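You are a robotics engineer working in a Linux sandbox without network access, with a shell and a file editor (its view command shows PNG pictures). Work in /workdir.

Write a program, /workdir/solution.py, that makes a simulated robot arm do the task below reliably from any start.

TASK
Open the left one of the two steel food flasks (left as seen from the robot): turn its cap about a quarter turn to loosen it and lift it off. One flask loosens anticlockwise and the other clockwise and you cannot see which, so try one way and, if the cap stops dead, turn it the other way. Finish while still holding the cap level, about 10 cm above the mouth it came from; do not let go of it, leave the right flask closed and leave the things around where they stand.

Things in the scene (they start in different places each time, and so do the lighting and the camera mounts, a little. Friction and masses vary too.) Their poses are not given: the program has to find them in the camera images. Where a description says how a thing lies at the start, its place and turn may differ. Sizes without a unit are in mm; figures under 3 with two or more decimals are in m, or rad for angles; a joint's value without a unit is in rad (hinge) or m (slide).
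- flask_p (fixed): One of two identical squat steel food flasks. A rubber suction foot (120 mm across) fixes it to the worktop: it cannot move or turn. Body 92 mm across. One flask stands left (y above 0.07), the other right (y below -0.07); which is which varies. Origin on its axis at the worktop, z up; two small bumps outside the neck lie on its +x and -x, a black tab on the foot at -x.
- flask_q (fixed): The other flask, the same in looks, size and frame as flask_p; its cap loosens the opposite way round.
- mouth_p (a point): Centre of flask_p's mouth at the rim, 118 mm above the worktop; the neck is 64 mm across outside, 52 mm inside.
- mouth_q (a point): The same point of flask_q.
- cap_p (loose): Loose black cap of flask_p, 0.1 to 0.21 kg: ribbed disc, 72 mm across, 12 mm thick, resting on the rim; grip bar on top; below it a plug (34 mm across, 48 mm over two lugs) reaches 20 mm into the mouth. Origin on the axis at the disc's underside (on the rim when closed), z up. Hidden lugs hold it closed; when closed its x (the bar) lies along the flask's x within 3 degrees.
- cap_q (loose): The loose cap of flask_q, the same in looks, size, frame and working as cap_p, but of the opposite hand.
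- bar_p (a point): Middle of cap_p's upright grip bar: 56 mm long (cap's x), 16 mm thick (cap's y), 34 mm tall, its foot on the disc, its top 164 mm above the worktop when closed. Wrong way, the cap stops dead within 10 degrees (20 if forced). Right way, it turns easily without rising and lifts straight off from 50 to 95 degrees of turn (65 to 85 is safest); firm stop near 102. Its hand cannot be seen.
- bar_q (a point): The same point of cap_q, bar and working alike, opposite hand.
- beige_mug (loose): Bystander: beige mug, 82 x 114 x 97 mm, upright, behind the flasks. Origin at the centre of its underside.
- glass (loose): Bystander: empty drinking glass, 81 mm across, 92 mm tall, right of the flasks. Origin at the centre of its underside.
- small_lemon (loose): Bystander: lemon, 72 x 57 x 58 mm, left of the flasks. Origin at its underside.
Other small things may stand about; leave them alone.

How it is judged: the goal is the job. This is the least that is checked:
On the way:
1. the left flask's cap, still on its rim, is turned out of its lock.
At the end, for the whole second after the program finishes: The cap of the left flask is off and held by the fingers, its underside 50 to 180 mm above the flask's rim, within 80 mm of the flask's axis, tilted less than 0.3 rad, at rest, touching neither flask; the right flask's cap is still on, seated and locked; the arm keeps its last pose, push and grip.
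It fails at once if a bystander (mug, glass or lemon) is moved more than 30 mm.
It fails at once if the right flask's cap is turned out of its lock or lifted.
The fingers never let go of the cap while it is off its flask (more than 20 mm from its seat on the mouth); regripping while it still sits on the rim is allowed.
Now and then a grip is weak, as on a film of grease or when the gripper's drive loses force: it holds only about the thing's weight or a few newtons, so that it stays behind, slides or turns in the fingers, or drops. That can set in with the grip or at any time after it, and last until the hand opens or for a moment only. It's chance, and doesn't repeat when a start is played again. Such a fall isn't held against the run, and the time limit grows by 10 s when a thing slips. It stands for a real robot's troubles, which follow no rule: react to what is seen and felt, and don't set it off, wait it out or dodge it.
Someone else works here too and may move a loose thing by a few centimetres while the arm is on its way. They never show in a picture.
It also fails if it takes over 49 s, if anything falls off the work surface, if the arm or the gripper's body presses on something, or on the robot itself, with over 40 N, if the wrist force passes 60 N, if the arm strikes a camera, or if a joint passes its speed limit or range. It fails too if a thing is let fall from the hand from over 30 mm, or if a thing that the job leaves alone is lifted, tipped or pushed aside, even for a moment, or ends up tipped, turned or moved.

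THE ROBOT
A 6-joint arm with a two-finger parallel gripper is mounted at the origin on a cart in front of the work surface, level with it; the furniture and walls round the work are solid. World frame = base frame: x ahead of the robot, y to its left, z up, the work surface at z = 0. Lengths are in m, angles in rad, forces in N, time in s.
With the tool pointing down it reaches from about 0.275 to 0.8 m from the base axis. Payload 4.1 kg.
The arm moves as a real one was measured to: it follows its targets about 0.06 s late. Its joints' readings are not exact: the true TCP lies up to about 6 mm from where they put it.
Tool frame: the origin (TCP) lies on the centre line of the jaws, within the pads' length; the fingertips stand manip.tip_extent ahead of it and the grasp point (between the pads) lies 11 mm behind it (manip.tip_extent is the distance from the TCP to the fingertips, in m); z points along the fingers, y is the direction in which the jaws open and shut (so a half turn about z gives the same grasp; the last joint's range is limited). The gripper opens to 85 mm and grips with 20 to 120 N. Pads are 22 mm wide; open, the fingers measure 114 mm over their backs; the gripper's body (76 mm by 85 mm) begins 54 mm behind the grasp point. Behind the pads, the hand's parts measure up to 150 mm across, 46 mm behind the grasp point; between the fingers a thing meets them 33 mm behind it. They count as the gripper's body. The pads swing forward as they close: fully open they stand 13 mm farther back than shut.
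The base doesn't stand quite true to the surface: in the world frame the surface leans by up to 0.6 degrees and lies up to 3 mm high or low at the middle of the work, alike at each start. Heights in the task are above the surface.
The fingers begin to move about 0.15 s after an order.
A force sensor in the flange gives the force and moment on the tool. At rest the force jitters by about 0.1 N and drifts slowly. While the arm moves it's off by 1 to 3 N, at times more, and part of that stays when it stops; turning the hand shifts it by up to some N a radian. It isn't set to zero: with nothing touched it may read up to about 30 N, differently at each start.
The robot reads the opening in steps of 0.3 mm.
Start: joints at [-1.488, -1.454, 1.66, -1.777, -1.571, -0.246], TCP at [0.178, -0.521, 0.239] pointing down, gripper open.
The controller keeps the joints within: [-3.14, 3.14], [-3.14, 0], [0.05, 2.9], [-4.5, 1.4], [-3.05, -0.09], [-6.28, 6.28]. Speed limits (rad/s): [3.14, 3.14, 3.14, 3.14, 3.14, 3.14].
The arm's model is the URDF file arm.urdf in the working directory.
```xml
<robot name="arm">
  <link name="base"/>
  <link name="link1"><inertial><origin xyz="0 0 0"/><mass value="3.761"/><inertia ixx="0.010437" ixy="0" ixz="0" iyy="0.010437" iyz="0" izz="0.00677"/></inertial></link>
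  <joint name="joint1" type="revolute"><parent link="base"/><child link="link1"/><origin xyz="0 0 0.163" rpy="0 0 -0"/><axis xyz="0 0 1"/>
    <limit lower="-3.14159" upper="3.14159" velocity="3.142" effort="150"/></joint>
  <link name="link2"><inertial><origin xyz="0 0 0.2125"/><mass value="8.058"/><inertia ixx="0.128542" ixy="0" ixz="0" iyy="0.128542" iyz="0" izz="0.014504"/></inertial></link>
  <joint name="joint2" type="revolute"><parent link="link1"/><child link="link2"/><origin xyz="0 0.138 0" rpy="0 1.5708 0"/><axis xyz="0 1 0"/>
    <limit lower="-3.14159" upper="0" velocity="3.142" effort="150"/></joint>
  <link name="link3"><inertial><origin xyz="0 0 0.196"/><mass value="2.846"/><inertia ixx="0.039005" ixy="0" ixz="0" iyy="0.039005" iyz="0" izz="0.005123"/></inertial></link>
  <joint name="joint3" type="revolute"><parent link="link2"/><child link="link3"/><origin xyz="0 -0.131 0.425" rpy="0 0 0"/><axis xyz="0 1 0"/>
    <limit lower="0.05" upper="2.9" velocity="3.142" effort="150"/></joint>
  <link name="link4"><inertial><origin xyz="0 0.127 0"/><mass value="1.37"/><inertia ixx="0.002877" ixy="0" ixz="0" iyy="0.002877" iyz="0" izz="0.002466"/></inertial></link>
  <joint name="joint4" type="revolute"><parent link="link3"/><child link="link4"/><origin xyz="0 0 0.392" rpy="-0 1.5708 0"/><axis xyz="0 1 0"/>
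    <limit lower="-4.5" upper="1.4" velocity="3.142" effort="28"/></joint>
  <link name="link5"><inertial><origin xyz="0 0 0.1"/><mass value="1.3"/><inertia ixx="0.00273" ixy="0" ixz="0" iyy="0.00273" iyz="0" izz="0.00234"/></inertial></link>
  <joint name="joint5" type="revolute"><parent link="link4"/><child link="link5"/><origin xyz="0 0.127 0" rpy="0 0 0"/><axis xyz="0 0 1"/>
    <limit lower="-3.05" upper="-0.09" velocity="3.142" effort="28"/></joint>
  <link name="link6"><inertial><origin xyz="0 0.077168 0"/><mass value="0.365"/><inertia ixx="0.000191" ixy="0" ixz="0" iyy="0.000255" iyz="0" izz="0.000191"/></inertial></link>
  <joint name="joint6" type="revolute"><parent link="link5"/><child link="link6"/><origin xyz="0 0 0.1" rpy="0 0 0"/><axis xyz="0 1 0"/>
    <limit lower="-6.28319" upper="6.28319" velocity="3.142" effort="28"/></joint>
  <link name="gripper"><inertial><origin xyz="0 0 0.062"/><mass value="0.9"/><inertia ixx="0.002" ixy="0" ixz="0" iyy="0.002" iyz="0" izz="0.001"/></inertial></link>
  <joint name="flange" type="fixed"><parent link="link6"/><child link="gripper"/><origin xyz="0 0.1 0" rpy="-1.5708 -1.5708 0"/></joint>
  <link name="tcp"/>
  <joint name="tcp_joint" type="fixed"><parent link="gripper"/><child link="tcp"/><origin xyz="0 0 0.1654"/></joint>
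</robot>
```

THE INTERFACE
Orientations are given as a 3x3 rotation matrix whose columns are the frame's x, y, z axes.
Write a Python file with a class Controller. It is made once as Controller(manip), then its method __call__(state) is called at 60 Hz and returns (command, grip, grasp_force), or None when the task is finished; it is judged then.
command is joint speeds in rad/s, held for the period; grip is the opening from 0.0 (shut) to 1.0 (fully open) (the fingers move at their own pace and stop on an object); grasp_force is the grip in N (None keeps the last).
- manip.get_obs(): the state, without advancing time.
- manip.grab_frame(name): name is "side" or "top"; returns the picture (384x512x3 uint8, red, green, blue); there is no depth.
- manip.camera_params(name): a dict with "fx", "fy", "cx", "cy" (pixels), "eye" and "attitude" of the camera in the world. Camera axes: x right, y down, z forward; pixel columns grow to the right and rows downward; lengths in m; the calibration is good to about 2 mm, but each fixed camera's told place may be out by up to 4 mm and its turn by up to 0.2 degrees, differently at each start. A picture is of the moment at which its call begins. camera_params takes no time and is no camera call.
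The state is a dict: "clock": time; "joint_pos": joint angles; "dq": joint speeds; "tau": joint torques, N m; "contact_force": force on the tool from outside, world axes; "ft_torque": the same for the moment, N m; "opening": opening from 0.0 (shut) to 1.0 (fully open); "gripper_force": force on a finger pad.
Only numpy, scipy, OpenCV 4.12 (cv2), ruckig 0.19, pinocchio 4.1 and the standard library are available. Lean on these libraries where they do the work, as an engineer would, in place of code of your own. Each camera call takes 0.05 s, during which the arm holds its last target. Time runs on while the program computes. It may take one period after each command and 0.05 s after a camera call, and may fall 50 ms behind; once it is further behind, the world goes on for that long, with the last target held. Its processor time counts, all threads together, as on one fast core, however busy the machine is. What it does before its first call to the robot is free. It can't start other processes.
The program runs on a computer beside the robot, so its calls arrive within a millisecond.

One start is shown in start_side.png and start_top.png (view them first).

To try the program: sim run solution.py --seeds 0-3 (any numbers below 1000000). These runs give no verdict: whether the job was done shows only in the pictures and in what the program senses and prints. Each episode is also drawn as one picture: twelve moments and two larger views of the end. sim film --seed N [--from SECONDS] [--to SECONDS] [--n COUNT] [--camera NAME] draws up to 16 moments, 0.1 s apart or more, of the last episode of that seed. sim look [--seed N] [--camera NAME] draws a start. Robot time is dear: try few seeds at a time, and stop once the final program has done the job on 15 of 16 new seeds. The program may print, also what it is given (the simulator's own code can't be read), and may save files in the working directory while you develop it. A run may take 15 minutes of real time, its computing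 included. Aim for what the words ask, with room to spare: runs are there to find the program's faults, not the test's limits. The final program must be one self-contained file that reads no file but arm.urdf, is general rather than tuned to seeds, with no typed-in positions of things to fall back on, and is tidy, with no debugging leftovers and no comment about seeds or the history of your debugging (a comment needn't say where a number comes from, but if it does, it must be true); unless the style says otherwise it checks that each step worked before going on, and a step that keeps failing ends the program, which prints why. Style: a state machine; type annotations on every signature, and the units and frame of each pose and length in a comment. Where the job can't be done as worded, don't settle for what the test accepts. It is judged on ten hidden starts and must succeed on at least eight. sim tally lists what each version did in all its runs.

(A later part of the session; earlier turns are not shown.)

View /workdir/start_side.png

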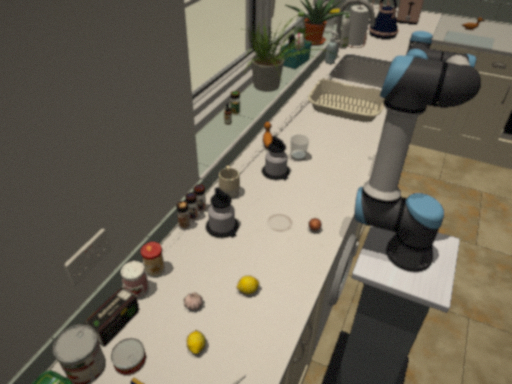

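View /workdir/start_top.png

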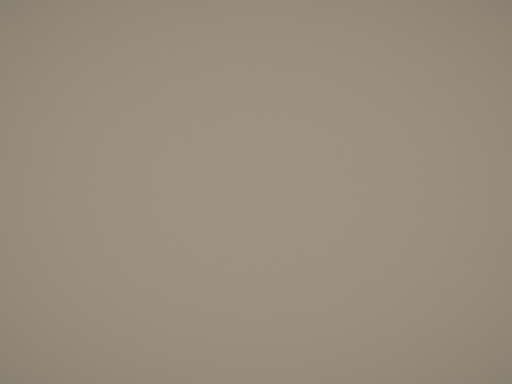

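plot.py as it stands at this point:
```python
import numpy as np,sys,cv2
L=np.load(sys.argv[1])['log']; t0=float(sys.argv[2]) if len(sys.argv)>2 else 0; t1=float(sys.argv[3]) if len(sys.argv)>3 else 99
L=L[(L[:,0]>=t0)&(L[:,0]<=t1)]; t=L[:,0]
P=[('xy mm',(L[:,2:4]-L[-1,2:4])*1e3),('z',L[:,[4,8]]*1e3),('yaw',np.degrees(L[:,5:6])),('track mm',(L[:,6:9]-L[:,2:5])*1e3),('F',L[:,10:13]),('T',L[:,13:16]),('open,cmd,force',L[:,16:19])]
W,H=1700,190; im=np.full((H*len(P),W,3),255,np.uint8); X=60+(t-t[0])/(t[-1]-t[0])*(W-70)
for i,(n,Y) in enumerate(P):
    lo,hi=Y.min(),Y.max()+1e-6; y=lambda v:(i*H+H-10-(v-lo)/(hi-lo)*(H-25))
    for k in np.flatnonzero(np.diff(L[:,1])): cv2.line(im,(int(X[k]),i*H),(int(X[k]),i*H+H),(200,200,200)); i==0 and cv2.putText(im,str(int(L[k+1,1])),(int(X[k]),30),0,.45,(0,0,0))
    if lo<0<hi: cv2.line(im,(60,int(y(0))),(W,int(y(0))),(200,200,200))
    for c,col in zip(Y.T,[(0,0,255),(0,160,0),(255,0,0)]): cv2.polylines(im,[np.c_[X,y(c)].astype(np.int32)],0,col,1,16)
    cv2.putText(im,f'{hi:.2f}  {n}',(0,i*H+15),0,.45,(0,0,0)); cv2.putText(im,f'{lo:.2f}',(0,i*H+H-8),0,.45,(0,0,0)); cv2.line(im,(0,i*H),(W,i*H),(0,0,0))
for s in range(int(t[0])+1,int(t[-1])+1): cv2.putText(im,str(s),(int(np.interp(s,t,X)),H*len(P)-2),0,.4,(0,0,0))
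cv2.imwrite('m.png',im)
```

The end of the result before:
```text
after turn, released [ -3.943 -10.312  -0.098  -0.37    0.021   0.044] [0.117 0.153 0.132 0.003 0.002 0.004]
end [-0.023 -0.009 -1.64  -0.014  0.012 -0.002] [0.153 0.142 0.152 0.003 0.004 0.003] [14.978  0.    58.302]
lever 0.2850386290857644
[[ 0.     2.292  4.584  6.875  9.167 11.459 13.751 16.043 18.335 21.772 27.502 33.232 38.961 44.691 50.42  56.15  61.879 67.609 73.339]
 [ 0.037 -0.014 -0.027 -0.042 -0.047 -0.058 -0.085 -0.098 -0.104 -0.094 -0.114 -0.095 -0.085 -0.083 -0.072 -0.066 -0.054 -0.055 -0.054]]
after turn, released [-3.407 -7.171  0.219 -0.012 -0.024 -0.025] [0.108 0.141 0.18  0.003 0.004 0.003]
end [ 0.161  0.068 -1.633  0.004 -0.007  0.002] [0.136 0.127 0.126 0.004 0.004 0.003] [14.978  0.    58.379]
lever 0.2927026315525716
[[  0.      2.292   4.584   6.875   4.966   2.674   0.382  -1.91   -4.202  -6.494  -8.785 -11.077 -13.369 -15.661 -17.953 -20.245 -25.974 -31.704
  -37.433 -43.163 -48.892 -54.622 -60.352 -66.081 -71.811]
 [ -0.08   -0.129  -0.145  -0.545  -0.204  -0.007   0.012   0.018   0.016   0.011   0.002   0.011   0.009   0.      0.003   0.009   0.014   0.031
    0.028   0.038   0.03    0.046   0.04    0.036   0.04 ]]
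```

```bash
cd /workdir; cat > part_motion.py <<'E'

def cap_sag(view: View, origin: Array) -> float:
    """How far (m) the held cap's disc appears below where it should be (origin: m, world).

    The near half of the disc's outline is slid over the picture to where the step from black
    to bright is strongest. A cap that has tilted in the fingers appears shifted as well.
    """
    towards = view.camera["eye"][:2] - origin[:2]
    facing = np.arctan2(towards[1], towards[0])
    angles = facing + np.radians(np.arange(-90, 91, 10))
    outward = np.c_[np.cos(angles), np.sin(angles), np.zeros_like(angles)]
    sag, side = (a.ravel() for a in np.meshgrid(np.arange(-0.008, 0.034, 0.0005),
                                                np.arange(-0.008, 0.0081, 0.001)))
    centres = (origin + np.c_[-side * np.sin(facing), side * np.cos(facing), -sag])[:, None]
    inside, outside = (view.sample(centres + radius * outward)
                       for radius in (DISC_RADIUS - 0.005, DISC_RADIUS + 0.005))
    return float(sag[np.log((outside + 0.05) / (inside + 0.05)).mean(1).argmax()])


# ---------------------------------------------------------------------------- robot

DT = 1 / 60                       # s, control period
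FULL_OPENING = 0.085              # m
TOOL_DOWN = np.diag([1.0, -1.0, -1.0])
SENSOR_LEVER = 0.29               # m, from the pads up to the point the moment is read about
YIELD_RATE = 0.0014               # m/s of sideways give for each N
YIELD_DEADBAND = 0.7              # N
TWIST_RATE = 0.8                  # rad/s of give for each N m
TWIST_DEADBAND = 0.08             # N m
SOFT_GRIP, FIRM_GRIP = 20.0, 60.0     # N
OVERLOAD = 40.0                   # N at the wrist, at which the program stops

Steps = Generator[None, None, Any]    # an action that yields once for each control period


class Failure(Exception):
    """The job cannot go on; the message says why."""


def profile(start: Array, goal: Array, speed: Array, acceleration: Array) -> list[Array]:
    """Jerk-limited rest-to-rest positions, one for each control period, in the units given."""
    request = InputParameter(len(start))
    request.current_position, request.target_position = list(start), list(goal)
    request.max_velocity, request.max_acceleration = list(speed), list(acceleration)
    request.max_jerk = list(8 * acceleration)
    path = Trajectory(len(start))
    Ruckig(len(start)).calculate(request, path)
    return [np.array(path.at_time(min(t, path.duration))[0])
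            for t in np.arange(DT, path.duration + DT, DT)]


class Robot:
    """The arm and hand, tool pointing down. A pose is the TCP's (x, y, z, yaw): m, rad, world."""

    def __init__(self, manip: Any) -> None:
        self.model = pin.buildModelFromUrdf("arm.urdf")
        self.data = self.model.createData()
        self.tcp = self.model.getFrameId("tcp")
        state = manip.get_obs()
        self.joints = np.array(state["joint_pos"])      # rad, target
        self.sent = self.joints                         # rad, target as last commanded
        self.pose = self.forward(self.joints)           # target
        self.gap = FULL_OPENING                         # m, ordered opening
        self.squeeze = SOFT_GRIP                        # N
        self.readings: deque[Array] = deque(maxlen=8)   # raw (force; moment), turning with the hand
        self.bias: Array | None = None
        self.sense(state)

    def sense(self, state: dict[str, Any]) -> None:
        """Take in a new state. The sensor's bias turns with the hand, so it is kept in its frame."""
        self.opening = state["opening"] * FULL_OPENING  # m
        self.pad_force = state["gripper_force"]         # N
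        turn = rot_z(self.forward(state["joint_pos"])[3])
        self.readings.append(np.array([state["contact_force"], state["ft_torque"]]) @ turn)
        if self.bias is None:
            self.bias = self.readings[-1]
        self.force, self.moment = (self.readings[-1] - self.bias) @ turn.T    # N, N m; world
        # Sideways force on the pads (N, world), from the moment, which is the steadier reading.
        self.push = np.array([-self.moment[1], self.moment[0]]) / SENSOR_LEVER

    def command(self) -> tuple[Array, float, float]:
        """Joint speeds (rad/s) that reach the target in this period, opening (0..1) and grip (N)."""
        speeds, self.sent = (self.joints - self.sent) / DT, self.joints
        return speeds, self.gap / FULL_OPENING, self.squeeze

    def forward(self, joints: Array) -> Array:
        """The pose for joint angles (rad)."""
        pin.framesForwardKinematics(self.model, self.data, joints)
        tool = self.data.oMf[self.tcp]
        return np.r_[tool.translation, np.arctan2(tool.rotation[1, 0], tool.rotation[0, 0])]

    def inverse(self, pose: Array, joints: Array) -> Array:
        """The joint angles (rad) for a pose that lie nearest to those given."""
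        attitude = rot_z(pose[3]) @ TOOL_DOWN
        for _ in range(60):
            pin.framesForwardKinematics(self.model, self.data, joints)
            tool = self.data.oMf[self.tcp]
            error = np.r_[pose[:3] - tool.translation, pin.log3(attitude @ tool.rotation.T)]
            if np.linalg.norm(error) < 1e-7:
                return joints
            step = np.linalg.solve(pin.computeFrameJacobian(
                self.model, self.data, joints, self.tcp, pin.LOCAL_WORLD_ALIGNED), error)
            joints = joints + step / max(1.0, np.abs(step).max() / 0.3)
        raise Failure(f"the pose {pose.round(3)} is out of reach")

    def shift(self, step: Array, give: bool = False) -> None:
        """Move the target by step (m, rad; world); with give, also yield to sideways force."""
        self.pose = self.pose + step
        load = np.linalg.norm(self.push)
        if give and load > YIELD_DEADBAND:
            self.pose[:2] += self.push / load * min(YIELD_RATE * (load - YIELD_DEADBAND), 0.025) * DT
        self.joints = self.inverse(self.pose, self.joints)

    def wait(self, seconds: float) -> Steps:
        """Stand still."""
        for _ in range(round(seconds / DT)):
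            yield

    def tare(self) -> Steps:
        """Come to rest and zero the force sensor. The hand must touch nothing."""
        yield from self.wait(0.25)
        self.bias = np.mean(self.readings, axis=0)
        yield

    def swing(self, pose: Array) -> Steps:
        """Swing round the base to a pose, or to its twin half a turn on if that is nearer."""
        sweep = np.arctan2(pose[1], pose[0]) - np.arctan2(self.pose[1], self.pose[0])
        pose = pose + (0, 0, 0, np.pi * np.round((self.pose[3] + sweep - pose[3]) / np.pi))
        goal = self.inverse(pose, self.joints + (sweep, 0, 0, 0, 0, 0))
        for self.joints in profile(self.joints, goal, np.full(6, 1.2), np.full(6, 2.5)):
            yield
        self.pose = pose

    def move(self, goal: Array, speed: float = 0.1, turn_rate: float = 1.0, give: bool = False,
             until: Callable[[], bool] = lambda: False) -> Steps:
        """Move straight to a pose (m/s, rad/s). Returns False if until() stopped it on the way."""
        last = self.pose
        for point in profile(last, goal, np.r_[[speed] * 3, turn_rate], np.r_[[0.3] * 3, 3.0]):
            if until():
                return False
            self.shift(point - last, give)
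            last = point
            yield
        return True

    def move_to_height(self, z: float, speed: float = 0.1, give: bool = False,
                       until: Callable[[], bool] = lambda: False) -> Steps:
        """Move straight up or down to a TCP height (m, world), as move() does."""
        goal = np.r_[self.pose[:2], z, self.pose[3]]
        return (yield from self.move(goal, speed, give=give, until=until))

    def follow(self) -> None:
        """Let the thing between the fingers shift and turn the hand for one period."""
        twist = self.moment[2] - np.clip(self.moment[2], -TWIST_DEADBAND, TWIST_DEADBAND)
        self.shift(np.array([0, 0, 0, np.clip(TWIST_RATE * twist, -0.3, 0.3) * DT]), give=True)

    def close(self, squeeze: float) -> Steps:
        """Close slowly on the bar with squeeze (N), letting it centre the hand."""
        self.squeeze = SOFT_GRIP
        for _ in range(round(5.0 / DT)):
            if self.gap < BAR_THICKNESS - 0.004:
                break
            self.gap -= 0.035 * DT * np.clip(1.3 - np.linalg.norm(self.push) / 6.0, 0.0, 1.0)
            self.follow()
            yield
        self.gap, self.squeeze = 0.0, squeeze
        for tick in range(round(1.5 / DT)):
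            if tick * DT > 0.4 and np.linalg.norm(self.push) < 2 * YIELD_DEADBAND:
                break
            self.follow()
            yield

    def open(self, gap: float) -> Steps:
        """Open to gap (m), check that the fingers got there and zero the force sensor."""
        self.gap, self.squeeze = gap, SOFT_GRIP
        for _ in range(round(2.0 / DT)):
            yield
            if abs(self.opening - gap) < 0.002:
                yield from self.tare()
                return
        raise Failure("the fingers do not open")

    def on_bar(self) -> bool:
        """Whether the fingers stand as far apart as the bar is thick."""
        return abs(self.opening - BAR_THICKNESS) < 0.003

    def holding(self) -> bool:
        """Whether the fingers press on the bar with the force ordered."""
        return self.on_bar() and self.pad_force > 0.5 * self.squeeze


# ---------------------------------------------------------------------------- task

TRAVEL_Z = 0.24                   # m, world: TCP height that clears everything on the worktop
WIDE_GAP, NARROW_GAP = 0.060, 0.030   # m: before and after the bar's place has been felt
TIP_CLEARANCE = 0.003             # m, from the fingertips to the disc while gripping
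RELEASE_TURN = np.radians(75)     # from closed
END_STOP_TURN = np.radians(102)   # from closed
TRIAL_TURN = np.radians(22)       # a cap that gets this far is going the right way
BLOCKED_MOMENT = 0.5              # N m
CONTACT_FORCE = 6.0               # N
STUCK_FORCE = 12.0                # N
FIRST_LIFT = 0.014                # m: the plug is still guided by the mouth
FINAL_LIFT = 0.100                # m, from the rim to the cap's underside
MAX_SAG = 0.006                   # m
MAX_CREEP = 0.002                 # m, between two looks
MAX_SETBACKS = 3                  # for each state


class State(Enum):
    LOCATE = auto()
    APPROACH = auto()
    FEEL_BAR = auto()
    GRIP = auto()
    TURN = auto()
    RECENTRE = auto()
    LIFT = auto()
    SET_DOWN = auto()
    RETRIEVE = auto()
    DONE = auto()


class Controller:
    """The state machine. Each state is a generator that returns the next state."""

    def __init__(self, manip: Any) -> None:
        self.manip = manip
        self.robot = Robot(manip)
        self.flask = np.zeros(3)        # (x, y, yaw) as the camera sees it; m, rad, world
        self.closed = np.zeros(4)       # robot pose that grips the closed cap
        self.seat = np.zeros(4)         # robot pose that grips the cap as it now sits on the rim
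        self.way = 1                    # +1 anticlockwise, -1 clockwise, seen from above
        self.turn_goal = RELEASE_TURN   # rad from closed
        self.loose = False
        self.state = State.LOCATE
        self.setbacks = dict.fromkeys(State, 0)
        self.machine = self.run()

    def __call__(self, state: dict[str, Any]) -> tuple[Array, float, float] | None:
        self.robot.sense(state)
        try:
            if np.linalg.norm(self.robot.force) > OVERLOAD:
                raise Failure("the force at the wrist is too high")
            next(self.machine)
        except StopIteration:
            print("Done: the left flask's cap is off and held above its mouth.")
            return None
        except Failure as failure:
            print(f"Stopped in {self.state.name}: {failure}.")
            return None
        return self.robot.command()

    def run(self) -> Steps:
        """Step through the states until the job is done."""
        states = {State.LOCATE: self.locate, State.APPROACH: self.approach,
                  State.FEEL_BAR: self.feel_bar, State.GRIP: self.grip, State.TURN: self.turn,
                  State.RECENTRE: self.recentre, State.LIFT: self.lift,
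                  State.SET_DOWN: self.set_down, State.RETRIEVE: self.retrieve}
        while self.state is not State.DONE:
            self.state = yield from states[self.state]()

    def setback(self, reason: str) -> None:
        """Report that the present state did not work out; give up if it keeps failing."""
        self.setbacks[self.state] += 1
        if self.setbacks[self.state] > MAX_SETBACKS:
            raise Failure(f"{reason}, after {MAX_SETBACKS} retries")
        print(f"{self.state.name}: {reason}.")

    def look(self, frames: int) -> View:
        """The side camera's view, averaged over some frames."""
        pictures = [self.manip.grab_frame("side") for _ in range(frames)]
        grey = np.mean(pictures, axis=(0, 3), dtype=np.float32) / 255
        return View(grey, self.manip.camera_params("side"))

    def tcp_z(self, tip_z: float) -> float:
        """The TCP height (m, world) that puts the shut fingertips at tip_z (m, world)."""
        return tip_z + self.manip.tip_extent

    def locate(self) -> Steps:
        """Find the left flask's axis and the heading of its bar."""
        yield
        view = self.look(4)
        place = spot_left_flask(view)
        if place is not None:
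            error, self.flask = FlaskFit(view, place).solve()
            if error < MAX_FIT_ERROR:
                return State.APPROACH
        self.setback("no closed flask is seen on the left")
        return State.LOCATE

    def approach(self) -> Steps:
        """Bring the open hand above the cap, jaws across the bar."""
        self.robot.gap = WIDE_GAP
        yield from self.robot.swing(np.r_[self.flask[:2], TRAVEL_Z, self.flask[2]])
        return State.FEEL_BAR

    def feel_bar(self) -> Steps:
        """Centre the hand on the bar by pinching it, then find its height by touching the disc."""
        robot = self.robot
        yield from robot.move_to_height(self.tcp_z(BAR_TOP_Z + 0.012))
        yield from robot.open(robot.gap)
        if not (yield from robot.move_to_height(self.tcp_z(DISC_TOP_Z + 0.013), 0.03,
                                                until=lambda: robot.force[2] > CONTACT_FORCE)):
            self.setback("a finger landed on the cap")
            robot.gap = FULL_OPENING
            return State.FEEL_BAR
        yield from robot.close(SOFT_GRIP)
        if not robot.on_bar():
            self.setback("the fingers do not find the bar on the flask")
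            yield from robot.open(FULL_OPENING)
            return State.FEEL_BAR
        yield from robot.open(NARROW_GAP)
        if (yield from robot.move_to_height(self.tcp_z(DISC_TOP_Z - 0.014), 0.01,
                                            until=lambda: robot.force[2] > CONTACT_FORCE)):
            self.setback("the fingertips do not meet the disc")
            return State.FEEL_BAR
        yield from robot.move_to_height(robot.pose[2] + TIP_CLEARANCE + 0.001)
        if not self.loose:
            self.closed = robot.pose
        return State.GRIP

    def grip(self) -> Steps:
        """Take a firm hold of the bar."""
        robot = self.robot
        yield from robot.open(NARROW_GAP)
        yield from robot.close(FIRM_GRIP)
        if not robot.holding():
            self.setback("the grip is weak")
            return State.GRIP
        self.seat = robot.pose
        return State.LIFT if self.loose else State.TURN

    def turned(self) -> float:
        """The hand's turn (rad) from closed, in the way being tried."""
        return self.way * (self.robot.pose[3] - self.closed[3])

    def turn_to(self, angle: float, rate: float, until: Callable[[], bool] = lambda: False) -> Steps:
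        """Turn to angle (rad from closed) at rate (rad/s), following the cap's axis."""
        goal = np.r_[self.robot.pose[:3], self.closed[3] + self.way * angle]
        return (yield from self.robot.move(goal, turn_rate=rate, give=True, until=until))

    def turn(self) -> Steps:
        """Try one way; if the cap stops dead, turn it the other way."""
        robot = self.robot

        def hindered() -> bool:
            return -self.way * robot.moment[2] > BLOCKED_MOMENT or not robot.holding()

        free = self.turned() >= TRIAL_TURN or (yield from self.turn_to(TRIAL_TURN, 0.25, hindered))
        if free and (yield from self.turn_to(self.turn_goal, 0.6, hindered)):
            return State.RECENTRE
        if not robot.holding():
            self.setback("the grip gave way")
            yield from robot.open(NARROW_GAP)
            yield from self.turn_to(max(self.turned() - np.radians(5), 0.0), 0.5)
            return State.GRIP
        if free:
            yield from self.turn_to(self.turned() - (END_STOP_TURN - RELEASE_TURN), 0.6)
            return State.RECENTRE
        if self.way < 0:
            self.setback("the cap turns neither way")
        yield from self.turn_to(0.0, 0.5)
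        self.way = -self.way
        return State.TURN

    def recentre(self) -> Steps:
        """Let go of the seated cap and move to the middle of its bar, so that it will hang level.

        The axis lies where the bar's centre lines before and after the turn cross.
        """
        robot = self.robot
        for _ in range(round(0.3 / DT)):
            robot.follow()
            yield
        poses = np.array([self.closed, robot.pose])
        across = np.c_[-np.sin(poses[:, 3]), np.cos(poses[:, 3])]
        axis = np.linalg.lstsq(across, (across * poses[:, :2]).sum(1))[0]
        yield from robot.open(NARROW_GAP)
        if np.linalg.norm(axis - robot.pose[:2]) < BAR_LENGTH / 3:
            yield from robot.move(np.r_[axis, robot.pose[2:]])
        self.loose = True
        return State.GRIP

    def sag(self) -> float:
        """How far (m) the camera sees the cap below its place in the hand."""
        origin = np.r_[self.flask[:2], RIM_Z] + self.robot.pose[:3] - self.seat[:3]
        return cap_sag(self.look(2), origin)

    def lift(self) -> Steps:
        """Lift the cap straight up, looking on the way and at the top that it came along."""
        robot = self.robot

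        def hindered() -> bool:
            return robot.force[2] < -STUCK_FORCE or not robot.holding()

        for height, speed in ((FIRST_LIFT, 0.02), (FINAL_LIFT, 0.08)):
            if not (yield from robot.move_to_height(self.seat[2] + height, speed,
                                                    give=height < PLUG_DEPTH, until=hindered)):
                break
            yield from robot.wait(0.15)
            sag = self.sag()
            if sag > MAX_SAG or not robot.holding():
                break
        else:
            yield from robot.wait(0.25)
            if self.sag() < sag + MAX_CREEP and robot.holding():
                return State.DONE
        if robot.force[2] < -STUCK_FORCE / 2 and robot.pose[2] < self.seat[2] + FIRST_LIFT:
            self.setback("the cap is still locked")
            self.loose, self.turn_goal = False, self.turned() + RELEASE_TURN
        else:
            self.setback("the cap slipped")
        return State.SET_DOWN

    def set_down(self) -> Steps:
        """Lower the cap back onto its rim, the way it came, in order to grip it afresh."""
        robot = self.robot

        def lost() -> bool:
            return robot.opening < BAR_THICKNESS / 2

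        def stopped() -> bool:
            return lost() or robot.force[2] > CONTACT_FORCE

        near = min(self.seat[2] + PLUG_DEPTH + 0.03, robot.pose[2])
        yield from robot.move_to_height(near, 0.15, until=stopped)
        yield from robot.move_to_height(self.seat[2] - 0.001, 0.025, give=True, until=stopped)
        if lost():
            return State.RETRIEVE
        yield from robot.open(NARROW_GAP)
        if not (yield from robot.move_to_height(self.seat[2], 0.025, until=stopped)):
            return State.RETRIEVE
        return State.GRIP

    def retrieve(self) -> Steps:
        """The cap has left the fingers: go back to the mouth and feel for it there."""
        robot = self.robot
        self.setback("the cap is out of the fingers")
        yield from robot.move_to_height(max(robot.pose[2], self.tcp_z(BAR_TOP_Z + 0.03)))
        robot.gap = WIDE_GAP
        yield from robot.move(np.r_[self.seat[:2], robot.pose[2], self.seat[3]])
        return State.FEEL_BAR
E
cat > part_dev.py <<'E'

_C=Controller; _sag=cap_sag; _SAGS=[]
def cap_sag(v,o):
    r=_sag(v,o); _SAGS.append((v.grey,o)); print(f'   sag {r*1e3:.1f} at lift {1e3*(o[2]-RIM_Z):.0f}'); return r
class Controller(_C):
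    def __init__(s,m): super().__init__(m); s.log=[]; s.prev=None; s.tr=[]; s.first=None
    def look(s,n):
        v=super().look(n)
        if s.first is None: s.first=v.grey
        return v
    def __call__(s,st):
        r=s.robot; HOOK(s,st); out=super().__call__(st)
        s.log.append(np.r_[st['clock'],s.state.value,r.pose,r.forward(st['joint_pos']),r.force,r.moment,r.opening*1e3,r.gap*1e3,r.pad_force])
        if s.state!=s.prev: s.prev=s.state; s.tr.append(f"{s.state.name}@{st['clock']:.1f}")
        if out is None:
            c=s.manip.camera_params('side'); n=f"{c['eye'][0]:.4f}_{c['eye'][1]:.4f}"
            print('LOG',n,' '.join(s.tr)); print('   way',s.way,'turn',np.degrees(s.turned()).round(1),'seat-vis',(1e3*(s.seat[:3]-[*s.flask[:2],.141])).round(1),'closed-seat',(1e3*(s.closed-s.seat)[:2]).round(1),'Fz',r.force[2].round(1))
            np.savez_compressed(f'logs/{n}.npz',log=np.array(s.log),first=s.first,last=s.manip.grab_frame('side'),sg=np.array([a for a,_ in _SAGS]),so=np.array([b for _,b in _SAGS]),flask=s.flask,**c)
        return out
def HOOK(s,st): pass
E
cat > build.sh <<'E'
cat part_vision.py part_motion.py > solution.py; cat solution.py part_dev.py > dev.py
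E
sh build.sh; sim run dev.py --seeds 2-7 | grep -v drawn
```

```text
seed 2: ran (20.81 s, 0.31 s of it while the program computed)
  peaks (forces smoothed over 0.04 s; joint_speed as a share of its limit): {'wrist_N': 14.83, 'joint_speed': 0.38}
  printed:
       sag -1.0 at lift 14
       sag -3.0 at lift 100
       sag -2.0 at lift 100
    Done: the left flask's cap is off and held above its mouth.
    LOG 0.0856_1.1215 LOCATE@0.0 APPROACH@0.0 FEEL_BAR@2.2 GRIP@9.0 TURN@10.2 RECENTRE@13.8 GRIP@14.9 LIFT@16.1 DONE@19.2
       way 1 turn 75.0 seat-vis [-2.2 -3.9  4. ] closed-seat [ 0.8 -0.3] Fz -1.4
seed 3: ran (23.54 s, 0.31 s of it while the program computed)
  peaks (forces smoothed over 0.04 s; joint_speed as a share of its limit): {'wrist_N': 11.53, 'joint_speed': 0.38}
  printed:
    GRIP: the grip is weak.
       sag -4.0 at lift 14
       sag -5.0 at lift 100
       sag -4.5 at lift 100
    Done: the left flask's cap is off and held above its mouth.
    LOG 0.0632_1.1181 LOCATE@0.0 APPROACH@0.0 FEEL_BAR@2.3 GRIP@9.2 TURN@11.8 RECENTRE@16.5 GRIP@17.6 LIFT@18.9 DONE@22.0
       way -1 turn 75.0 seat-vis [1.8 4.9 3.6] closed-seat [ 0.5 -0.2] Fz -1.9
seed 4: ran (20.68 s, 0.22 s of it while the program computed)
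  peaks (forces smoothed over 0.04 s; joint_speed as a share of its limit): {'wrist_N': 7.3, 'joint_speed': 0.38}
  printed:
       sag -2.0 at lift 14
       sag -2.5 at lift 100
       sag -2.5 at lift 100
    Done: the left flask's cap is off and held above its mouth.
    LOG 0.0702_1.1298 LOCATE@0.0 APPROACH@0.0 FEEL_BAR@2.4 GRIP@8.9 TURN@10.1 RECENTRE@13.7 GRIP@14.8 LIFT@16.0 DONE@19.1
       way 1 turn 75.0 seat-vis [ 1.1 -0.2  3. ] closed-seat [-0.9  0.4] Fz -1.6
seed 5: ran (21.83 s, 0.18 s of it while the program computed)
  peaks (forces smoothed over 0.04 s; joint_speed as a share of its limit): {'wrist_N': 7.69, 'joint_speed': 0.38}
  printed:
       sag -6.0 at lift 14
       sag -7.5 at lift 100
       sag -7.0 at lift 100
    Done: the left flask's cap is off and held above its mouth.
    LOG 0.0931_1.1177 LOCATE@0.0 APPROACH@0.0 FEEL_BAR@2.4 GRIP@8.9 TURN@10.1 RECENTRE@14.8 GRIP@16.0 LIFT@17.2 DONE@20.3
       way -1 turn 78.9 seat-vis [2.7 0.1 3. ] closed-seat [-2.  1.] Fz -1.7
seed 6: ran (20.51 s, 0.24 s of it while the program computed)
  peaks (forces smoothed over 0.04 s; joint_speed as a share of its limit): {'wrist_N': 6.96, 'joint_speed': 0.38}
  printed:
       sag -5.5 at lift 14
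       sag -5.0 at lift 100
       sag -4.5 at lift 100
    Done: the left flask's cap is off and held above its mouth.
    LOG 0.0672_1.1157 LOCATE@0.0 APPROACH@0.0 FEEL_BAR@2.5 GRIP@9.0 TURN@10.2 RECENTRE@13.9 GRIP@14.7 LIFT@16.0 DONE@19.1
       way 1 turn 75.0 seat-vis [-0.1  0.9  3.1] closed-seat [ 0.2 -0. ] Fz -1.6
seed 7: ran (23.2 s, 0.2 s of it while the program computed)
  peaks (forces smoothed over 0.04 s; joint_speed as a share of its limit): {'wrist_N': 9.07, 'joint_speed': 0.38}
  printed:
    GRIP: the grip is weak.
       sag -6.0 at lift 14
       sag -6.0 at lift 100
       sag -6.0 at lift 100
    Done: the left flask's cap is off and held above its mouth.
    LOG 0.0658_1.1023 LOCATE@0.0 APPROACH@0.0 FEEL_BAR@2.6 GRIP@9.1 TURN@10.3 RECENTRE@14.9 GRIP@16.0 LIFT@18.6 DONE@21.8
       way -1 turn 75.0 seat-vis [0.4 0.1 2.5] closed-seat [-0.4 -0.1] Fz -1.2
6 run
```

```bash
cd /workdir; python plot.py logs/0.0658_1.1023.npz 12; cp m.png m2.png; python plot.py logs/0.0931_1.1177.npz 8; python -c "
import numpy as np,cv2,glob
from solution import *
R=[]
for n in sorted(glob.glob('logs/*.npz')):
    d=dict(np.load(n))
    if 'sg' not in d: continue
    T=[]
    for g,o in list(zip(d['sg'],d['so']))[:2]:
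        V=View(g,d); u,v=V.project(o).astype(int)
        im=cv2.cvtColor(cv2.resize((255*g[v-22:v+22,u-20:u+20]**.7).astype(np.uint8),None,fx=8,fy=8,interpolation=cv2.INTER_CUBIC),8)
        for p in V.project(frustum(.036,0,.017,-.02)+o): cv2.circle(im,tuple(((p-[u-20,v-22]+.5)*8).astype(int)),1,(0,0,255))
        T.append(im)
    R.append(np.vstack(T))
cv2.imwrite('m3.png',np.hstack(R))"
```

View /workdir/m2.png

View /workdir/m.png

View /workdir/m3.png

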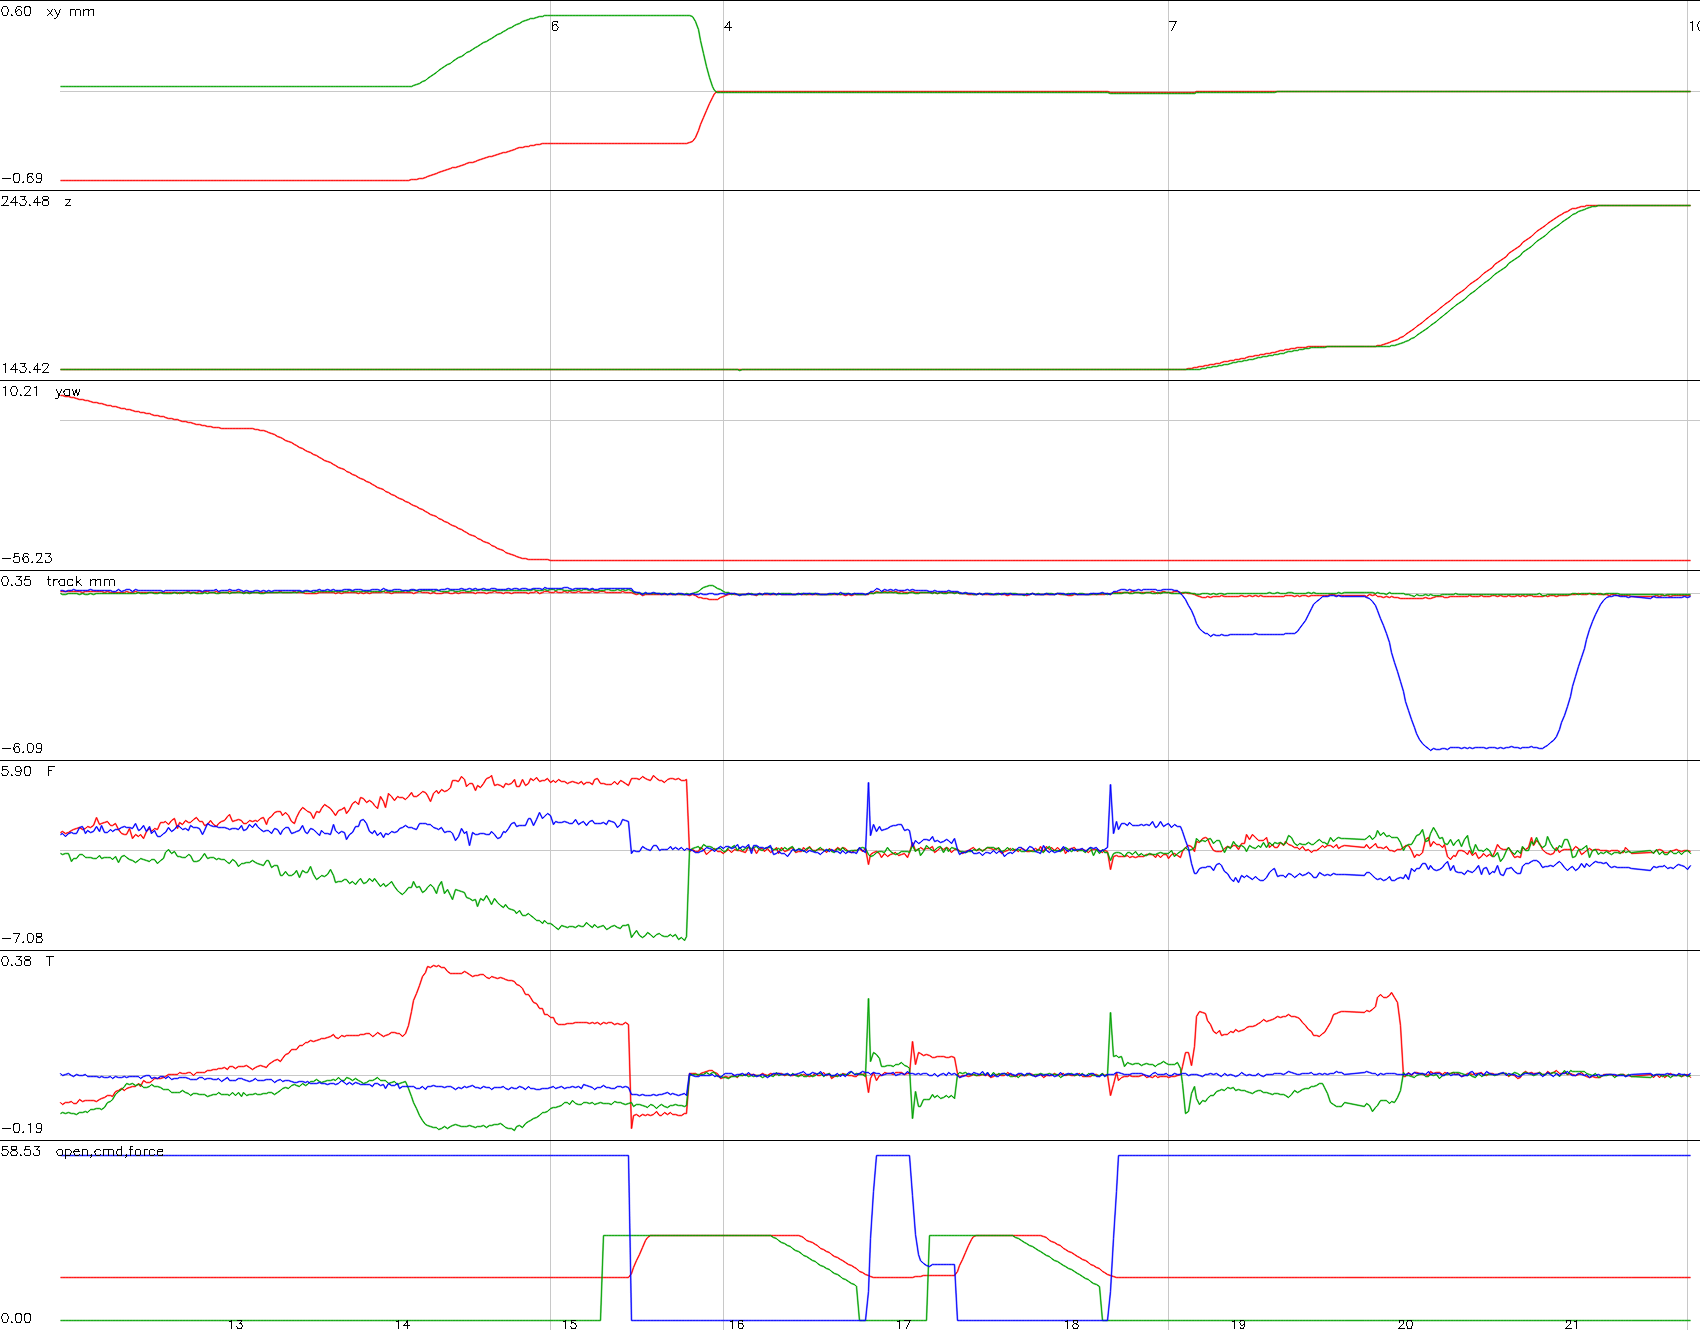

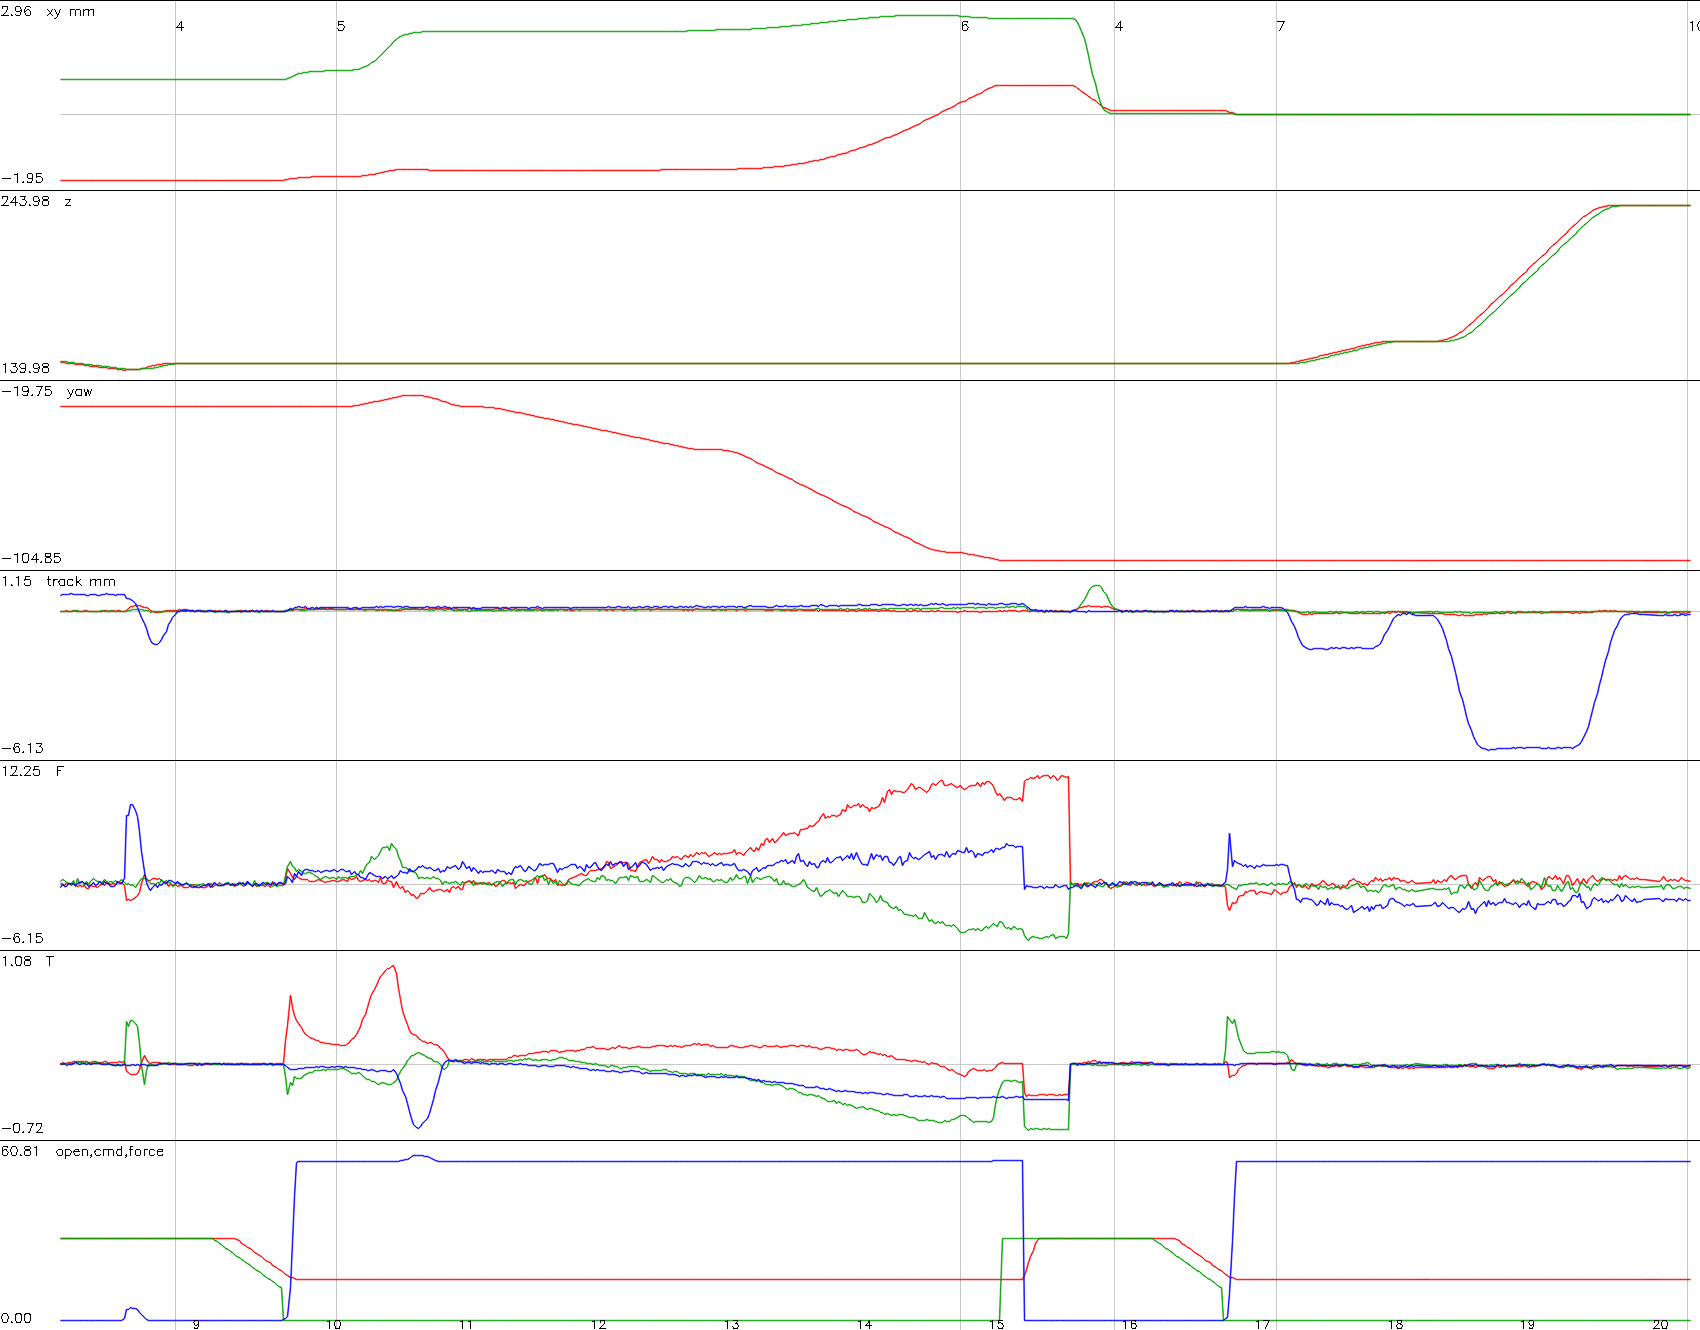

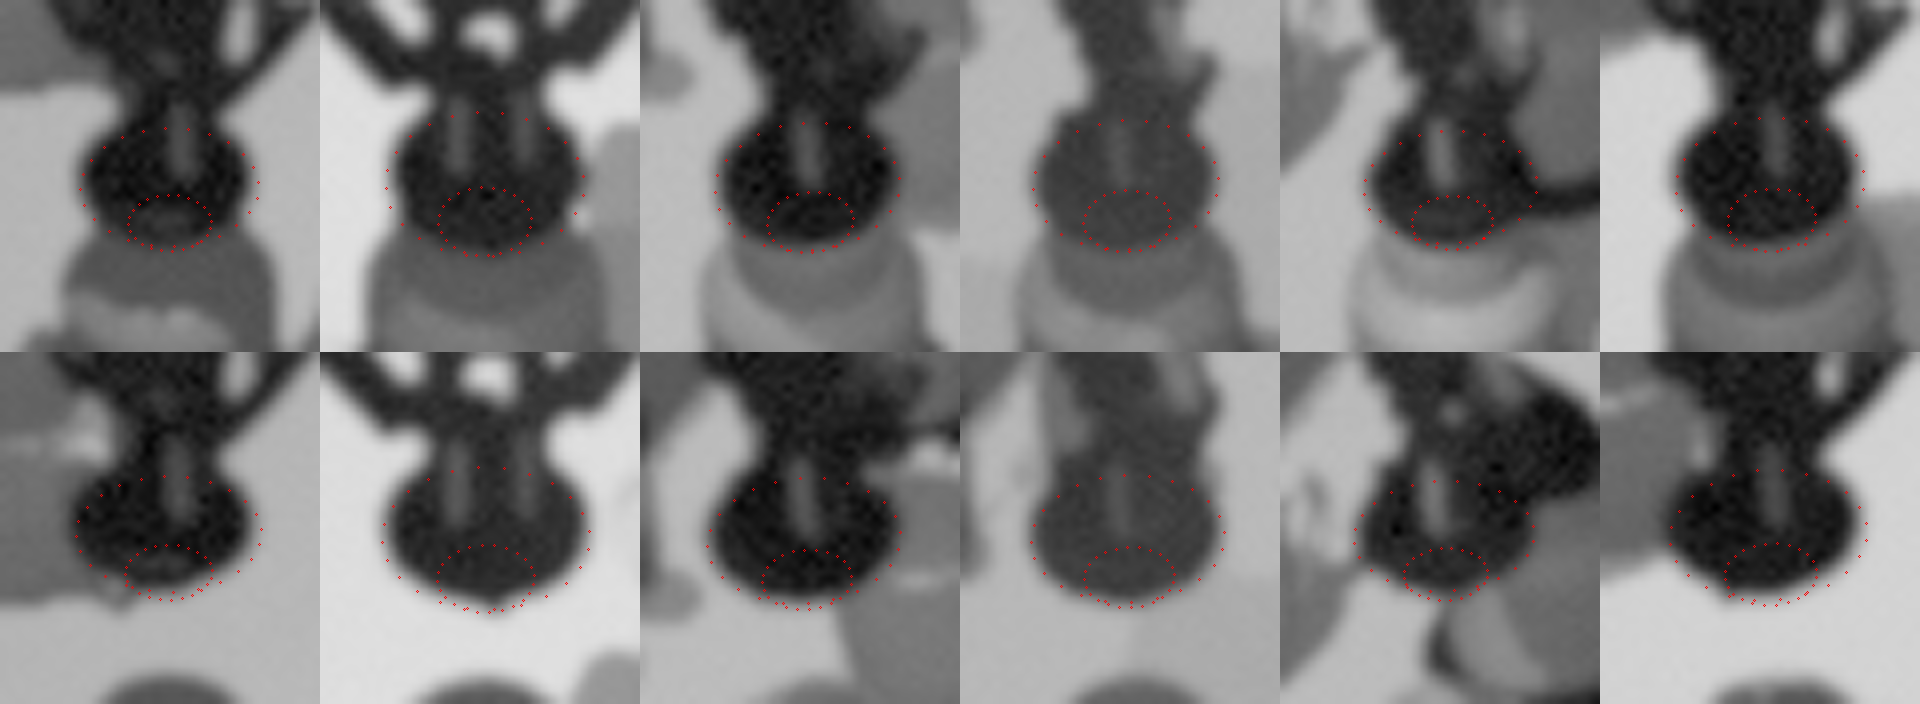

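```bash
cd /workdir; python - <<'E'
import numpy as np
np.set_printoptions(precision=1,suppress=True,linewidth=170)
for n in ('0.0658_1.1023','0.0632_1.1181'):
    L=np.load(f'logs/{n}.npz')['log']; a=L[L[:,1]==4]; 
    k=np.flatnonzero((a[1:,17]>20)&(a[:-1,17]==0))[0]; print(a[k-30:k+14,18]); print(a[k-30:k+14,16])
s=open('part_motion.py').read()
def R(a,b):
    global s
    assert s.count(a)==1,a
    s=s.replace(a,b)
R("np.arange(-0.008, 0.034, 0.0005)","np.arange(-0.012, 0.030, 0.0005)")
R("""    to bright is strongest. A cap that has tilted in the fingers appears shifted as well.
""","""    to bright is strongest. A cap that has tilted in the fingers appears shifted as well.
    Blur offsets the result by a few millimetres, so only its changes count.
""")
R("BLOCKED_MOMENT = 0.5              # N m\n","BLOCKED_MOMENT = 0.45             # N m\nMOMENT_DRIFT = 0.5                # N m allowed for each rad that the sensor has turned\n")
R("""            return -self.way * robot.moment[2] > BLOCKED_MOMENT or not robot.holding()
""","""            limit = BLOCKED_MOMENT + MOMENT_DRIFT * abs(robot.pose[3] - self.seat[3])
            return -self.way * robot.moment[2] > limit or not robot.holding()
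""")
R("""            robot.follow()
            yield
        poses""","""            robot.shift(np.zeros(4), give=True)
            yield
        poses""")
R("""        self.way = 1 ""","""        self.seated_sag = 0.0           # m: what cap_sag() reads while the cap sits on the rim
        self.way = 1 """)
R("""        self.seat = robot.pose
        return""","""        self.seat = robot.pose
        self.seated_sag = cap_sag(self.look(2), np.r_[self.flask[:2], RIM_Z])
        return""")
R("return cap_sag(self.look(2), origin)","return cap_sag(self.look(2), origin) - self.seated_sag")
R("""        if lost():
            return State.RETRIEVE
        yield from robot.open(NARROW_GAP)
""","""        yield from robot.wait(0.15)
        if lost():
            return State.RETRIEVE
        if robot.pose[2] - self.seat[2] - max(self.sag(), 0.0) > FIRST_LIFT:
            yield from robot.move_to_height(self.seat[2] + FINAL_LIFT)
            raise Failure("the cap has shifted in the fingers and will not go back into the mouth")
        yield from robot.open(NARROW_GAP)
""")
open('part_motion.py','w').write(s)
E
cat > part_inj.py <<'E'

# fault injection: the jaws are eased off the bar while the program is told that all is well
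_D=Controller
class Controller(_D):
    def __init__(s,m):
        super().__init__(m); s.t0=None; s.over=False
        s.h,s.dur=MODES[f"{m.camera_params('side')['eye'][0]:.4f}"]; print('INJECT',s.h,s.dur)
    def __call__(s,st):
        r=s.robot; t=st['clock']
        if s.t0 is None and s.state is State.LIFT and r.pose[2]-s.seat[2]>=s.h: s.t0=t
        if s.t0 is not None and (r.gap>0 or t>s.t0+s.dur+.4): s.over=True
        on=s.t0 is not None and not s.over
        if on and st['opening']*85>10: st=dict(st,opening=15/85,gripper_force=58.)
        out=super().__call__(st)
        if on and out is not None and t<s.t0+s.dur: out=(out[0],17.5/85,out[2])
        return out
E
sh build.sh; (cat dev.py part_inj.py; echo "MODES={'0.0856':(0,9),'0.0632':(.05,.3),'0.0702':(.0999,.3),'0.0931':(.03,.07),'0.0672':(.0999,.3),'0.0658':(.08,.05)}") > inj.py; sim run inj.py --seeds 2-7 | grep -v drawn
```

```text
[ 0.   0.   0.   0.   0.   0.   0.   0.   0.  10.  28.9 45.6 58.4 58.4 58.4 58.4 58.4 58.4 58.4 58.4 58.4 58.4 58.4 58.4 58.4 58.4 58.4 58.4 58.4 58.4 58.4  0.   0.
  0.   0.   0.   0.   0.   0.   0.   0.   0.   0.   0. ]
[21.  20.2 19.7 19.2 18.7 18.1 17.3 16.8 16.3 15.8 15.5 15.2 15.  15.  15.  15.  15.  15.  15.  15.  15.  15.  15.  15.  15.  15.  15.  15.  15.  15.  15.  30.  30.
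 30.  30.  30.  30.  30.  30.  30.  30.  30.  30.  30. ]
[ 0.   0.   0.   0.   0.   0.   0.   0.7  4.5 15.1 29.5 45.4 58.  58.  58.  58.  58.  58.  58.  58.  58.7 58.9 58.9 58.9 30.5 17.6 10.8  8.1  6.6  6.1  5.8  5.7 25.9
 25.5 25.6 25.6 25.6 25.6 25.6 25.6 25.6  0.   0.   0. ]
[21.  20.2 19.7 19.2 18.7 18.1 17.3 16.8 16.3 15.8 15.5 15.2 15.  15.  15.  15.  15.  15.  15.  15.  15.  15.  15.  15.  15.5 15.8 15.8 15.8 15.8 15.8 15.8 15.8 15.5
 15.5 15.5 15.5 15.5 15.5 15.5 15.5 15.5 16.8 19.2 21.5]
seed 2: ran (28.29 s, 0.41 s of it while the program computed)
  peaks (forces smoothed over 0.04 s; joint_speed as a share of its limit): {'wrist_N': 14.83, 'joint_speed': 0.38}
  printed:
    INJECT 0 9
       sag -2.5 at lift 0
       sag -2.0 at lift 0
       sag 12.0 at lift 14
    LIFT: the cap slipped.
       sag -3.0 at lift -1
    GRIP: the grip is weak.
    GRIP: the grip is weak.
       sag -2.0 at lift 0
       sag 0.5 at lift 14
       sag -2.0 at lift 100
       sag -2.0 at lift 100
    Done: the left flask's cap is off and held above its mouth.
    LOG 0.0856_1.1215 LOCATE@0.0 APPROACH@0.0 FEEL_BAR@2.3 GRIP@9.0 TURN@10.2 RECENTRE@14.0 GRIP@15.1 LIFT@16.3 SET_DOWN@17.4 GRIP@19.4 LIFT@23.5 DONE@26.7
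       way 1 turn 75.0 seat-vis [-2.2 -3.9  4. ] closed-seat [ 0.8 -0.3] Fz -1.6
seed 3: ran (35.33 s, 0.41 s of it while the program computed)
  peaks (forces smoothed over 0.04 s; joint_speed as a share of its limit): {'wrist_N': 11.53, 'joint_speed': 0.38}
  printed:
    INJECT 0.05 0.3
       sag -7.5 at lift 0
    TURN: the grip gave way.
       sag -6.5 at lift 0
       sag -6.5 at lift 0
       sag -7.5 at lift 14
    LIFT: the cap slipped.
    RETRIEVE: the cap is out of the fingers.
       sag -5.0 at lift 0
       sag -5.5 at lift 14
       sag -5.5 at lift 100
       sag -5.0 at lift 100
    Done: the left flask's cap is off and held above its mouth.
    LOG 0.0632_1.1181 LOCATE@0.0 APPROACH@0.0 FEEL_BAR@2.3 GRIP@9.1 TURN@10.3 GRIP@16.1 TURN@17.3 RECENTRE@17.9 GRIP@19.0 LIFT@20.2 SET_DOWN@22.6 FEEL_BAR@22.8 GRIP@29.2 LIFT@30.4 DONE@33.6
       way -1 turn 75.0 seat-vis [1.9 4.8 3.6] closed-seat [ 0.4 -0.2] Fz -1.4
seed 4: ran (32.02 s, 0.28 s of it while the program computed)
  peaks (forces smoothed over 0.04 s; joint_speed as a share of its limit): {'wrist_N': 7.81, 'joint_speed': 0.38}
  printed:
    INJECT 0.0999 0.3
       sag -5.0 at lift 0
       sag -1.5 at lift 0
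       sag -2.5 at lift 14
       sag 6.0 at lift 100
    LIFT: the cap slipped.
    RETRIEVE: the cap is out of the fingers.
       sag -2.0 at lift 0
       sag -2.5 at lift 14
       sag -2.5 at lift 100
       sag -2.0 at lift 100
    Done: the left flask's cap is off and held above its mouth.
    LOG 0.0702_1.1298 LOCATE@0.0 APPROACH@0.0 FEEL_BAR@2.4 GRIP@8.9 TURN@10.1 RECENTRE@13.8 GRIP@14.9 LIFT@16.1 SET_DOWN@19.0 FEEL_BAR@19.5 GRIP@26.0 LIFT@27.2 DONE@30.4
       way 1 turn 75.0 seat-vis [ 1.2 -0.5  3. ] closed-seat [-1.   0.8] Fz -1.5
seed 5: ran (31.93 s, 0.28 s of it while the program computed)
  peaks (forces smoothed over 0.04 s; joint_speed as a share of its limit): {'wrist_N': 10.2, 'joint_speed': 0.38}
  printed:
    INJECT 0.03 0.07
       sag -5.5 at lift 0
       sag -6.5 at lift 0
       sag -6.5 at lift 14
    LIFT: the cap slipped.
    RETRIEVE: the cap is out of the fingers.
       sag -5.5 at lift 0
       sag -5.5 at lift 14
       sag -6.5 at lift 100
       sag -6.5 at lift 100
    Done: the left flask's cap is off and held above its mouth.
    LOG 0.0931_1.1177 LOCATE@0.0 APPROACH@0.0 FEEL_BAR@2.4 GRIP@8.9 TURN@10.1 RECENTRE@14.9 GRIP@16.1 LIFT@17.3 SET_DOWN@19.2 RETRIEVE@19.4 FEEL_BAR@19.8 GRIP@25.9 LIFT@27.1 DONE@30.3
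       way -1 turn 75.0 seat-vis [2.6 0.  3. ] closed-seat [-1.9  1.1] Fz -1.5
seed 6: ran (31.94 s, 0.42 s of it while the program computed)
  peaks (forces smoothed over 0.04 s; joint_speed as a share of its limit): {'wrist_N': 7.32, 'joint_speed': 0.38}
  printed:
    INJECT 0.0999 0.3
       sag -7.5 at lift 0
       sag -6.0 at lift 0
       sag -5.0 at lift 14
       sag 4.0 at lift 100
    LIFT: the cap slipped.
    RETRIEVE: the cap is out of the fingers.
       sag -5.5 at lift 0
       sag -6.5 at lift 14
       sag -4.5 at lift 100
       sag -5.0 at lift 100
    Done: the left flask's cap is off and held above its mouth.
    LOG 0.0672_1.1157 LOCATE@0.0 APPROACH@0.0 FEEL_BAR@2.5 GRIP@9.0 TURN@10.2 RECENTRE@14.0 GRIP@14.8 LIFT@16.1 SET_DOWN@18.9 FEEL_BAR@19.4 GRIP@25.9 LIFT@27.1 DONE@30.3
       way 1 turn 75.0 seat-vis [-0.1  0.9  3.1] closed-seat [ 0.2 -0. ] Fz -1.1
seed 7: ran (30.42 s, 0.42 s of it while the program computed)
  peaks (forces smoothed over 0.04 s; joint_speed as a share of its limit): {'wrist_N': 21.82, 'joint_speed': 0.38}
  printed:
    INJECT 0.08 0.05
       sag -6.0 at lift 0
       sag -6.5 at lift 0
       sag -5.5 at lift 14
       sag 9.0 at lift 100
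    LIFT: the cap slipped.
       sag -7.0 at lift -1
       sag -4.5 at lift 0
       sag -5.5 at lift 14
       sag -6.0 at lift 100
       sag -6.0 at lift 100
    Done: the left flask's cap is off and held above its mouth.
    LOG 0.0658_1.1023 LOCATE@0.0 APPROACH@0.0 FEEL_BAR@2.7 GRIP@9.2 TURN@10.4 RECENTRE@15.1 GRIP@16.2 LIFT@17.4 SET_DOWN@20.2 GRIP@24.4 LIFT@25.6 DONE@28.8
       way -1 turn 75.0 seat-vis [0.3 0.1 2.5] closed-seat [-0.3 -0.1] Fz -1.1
6 run
```

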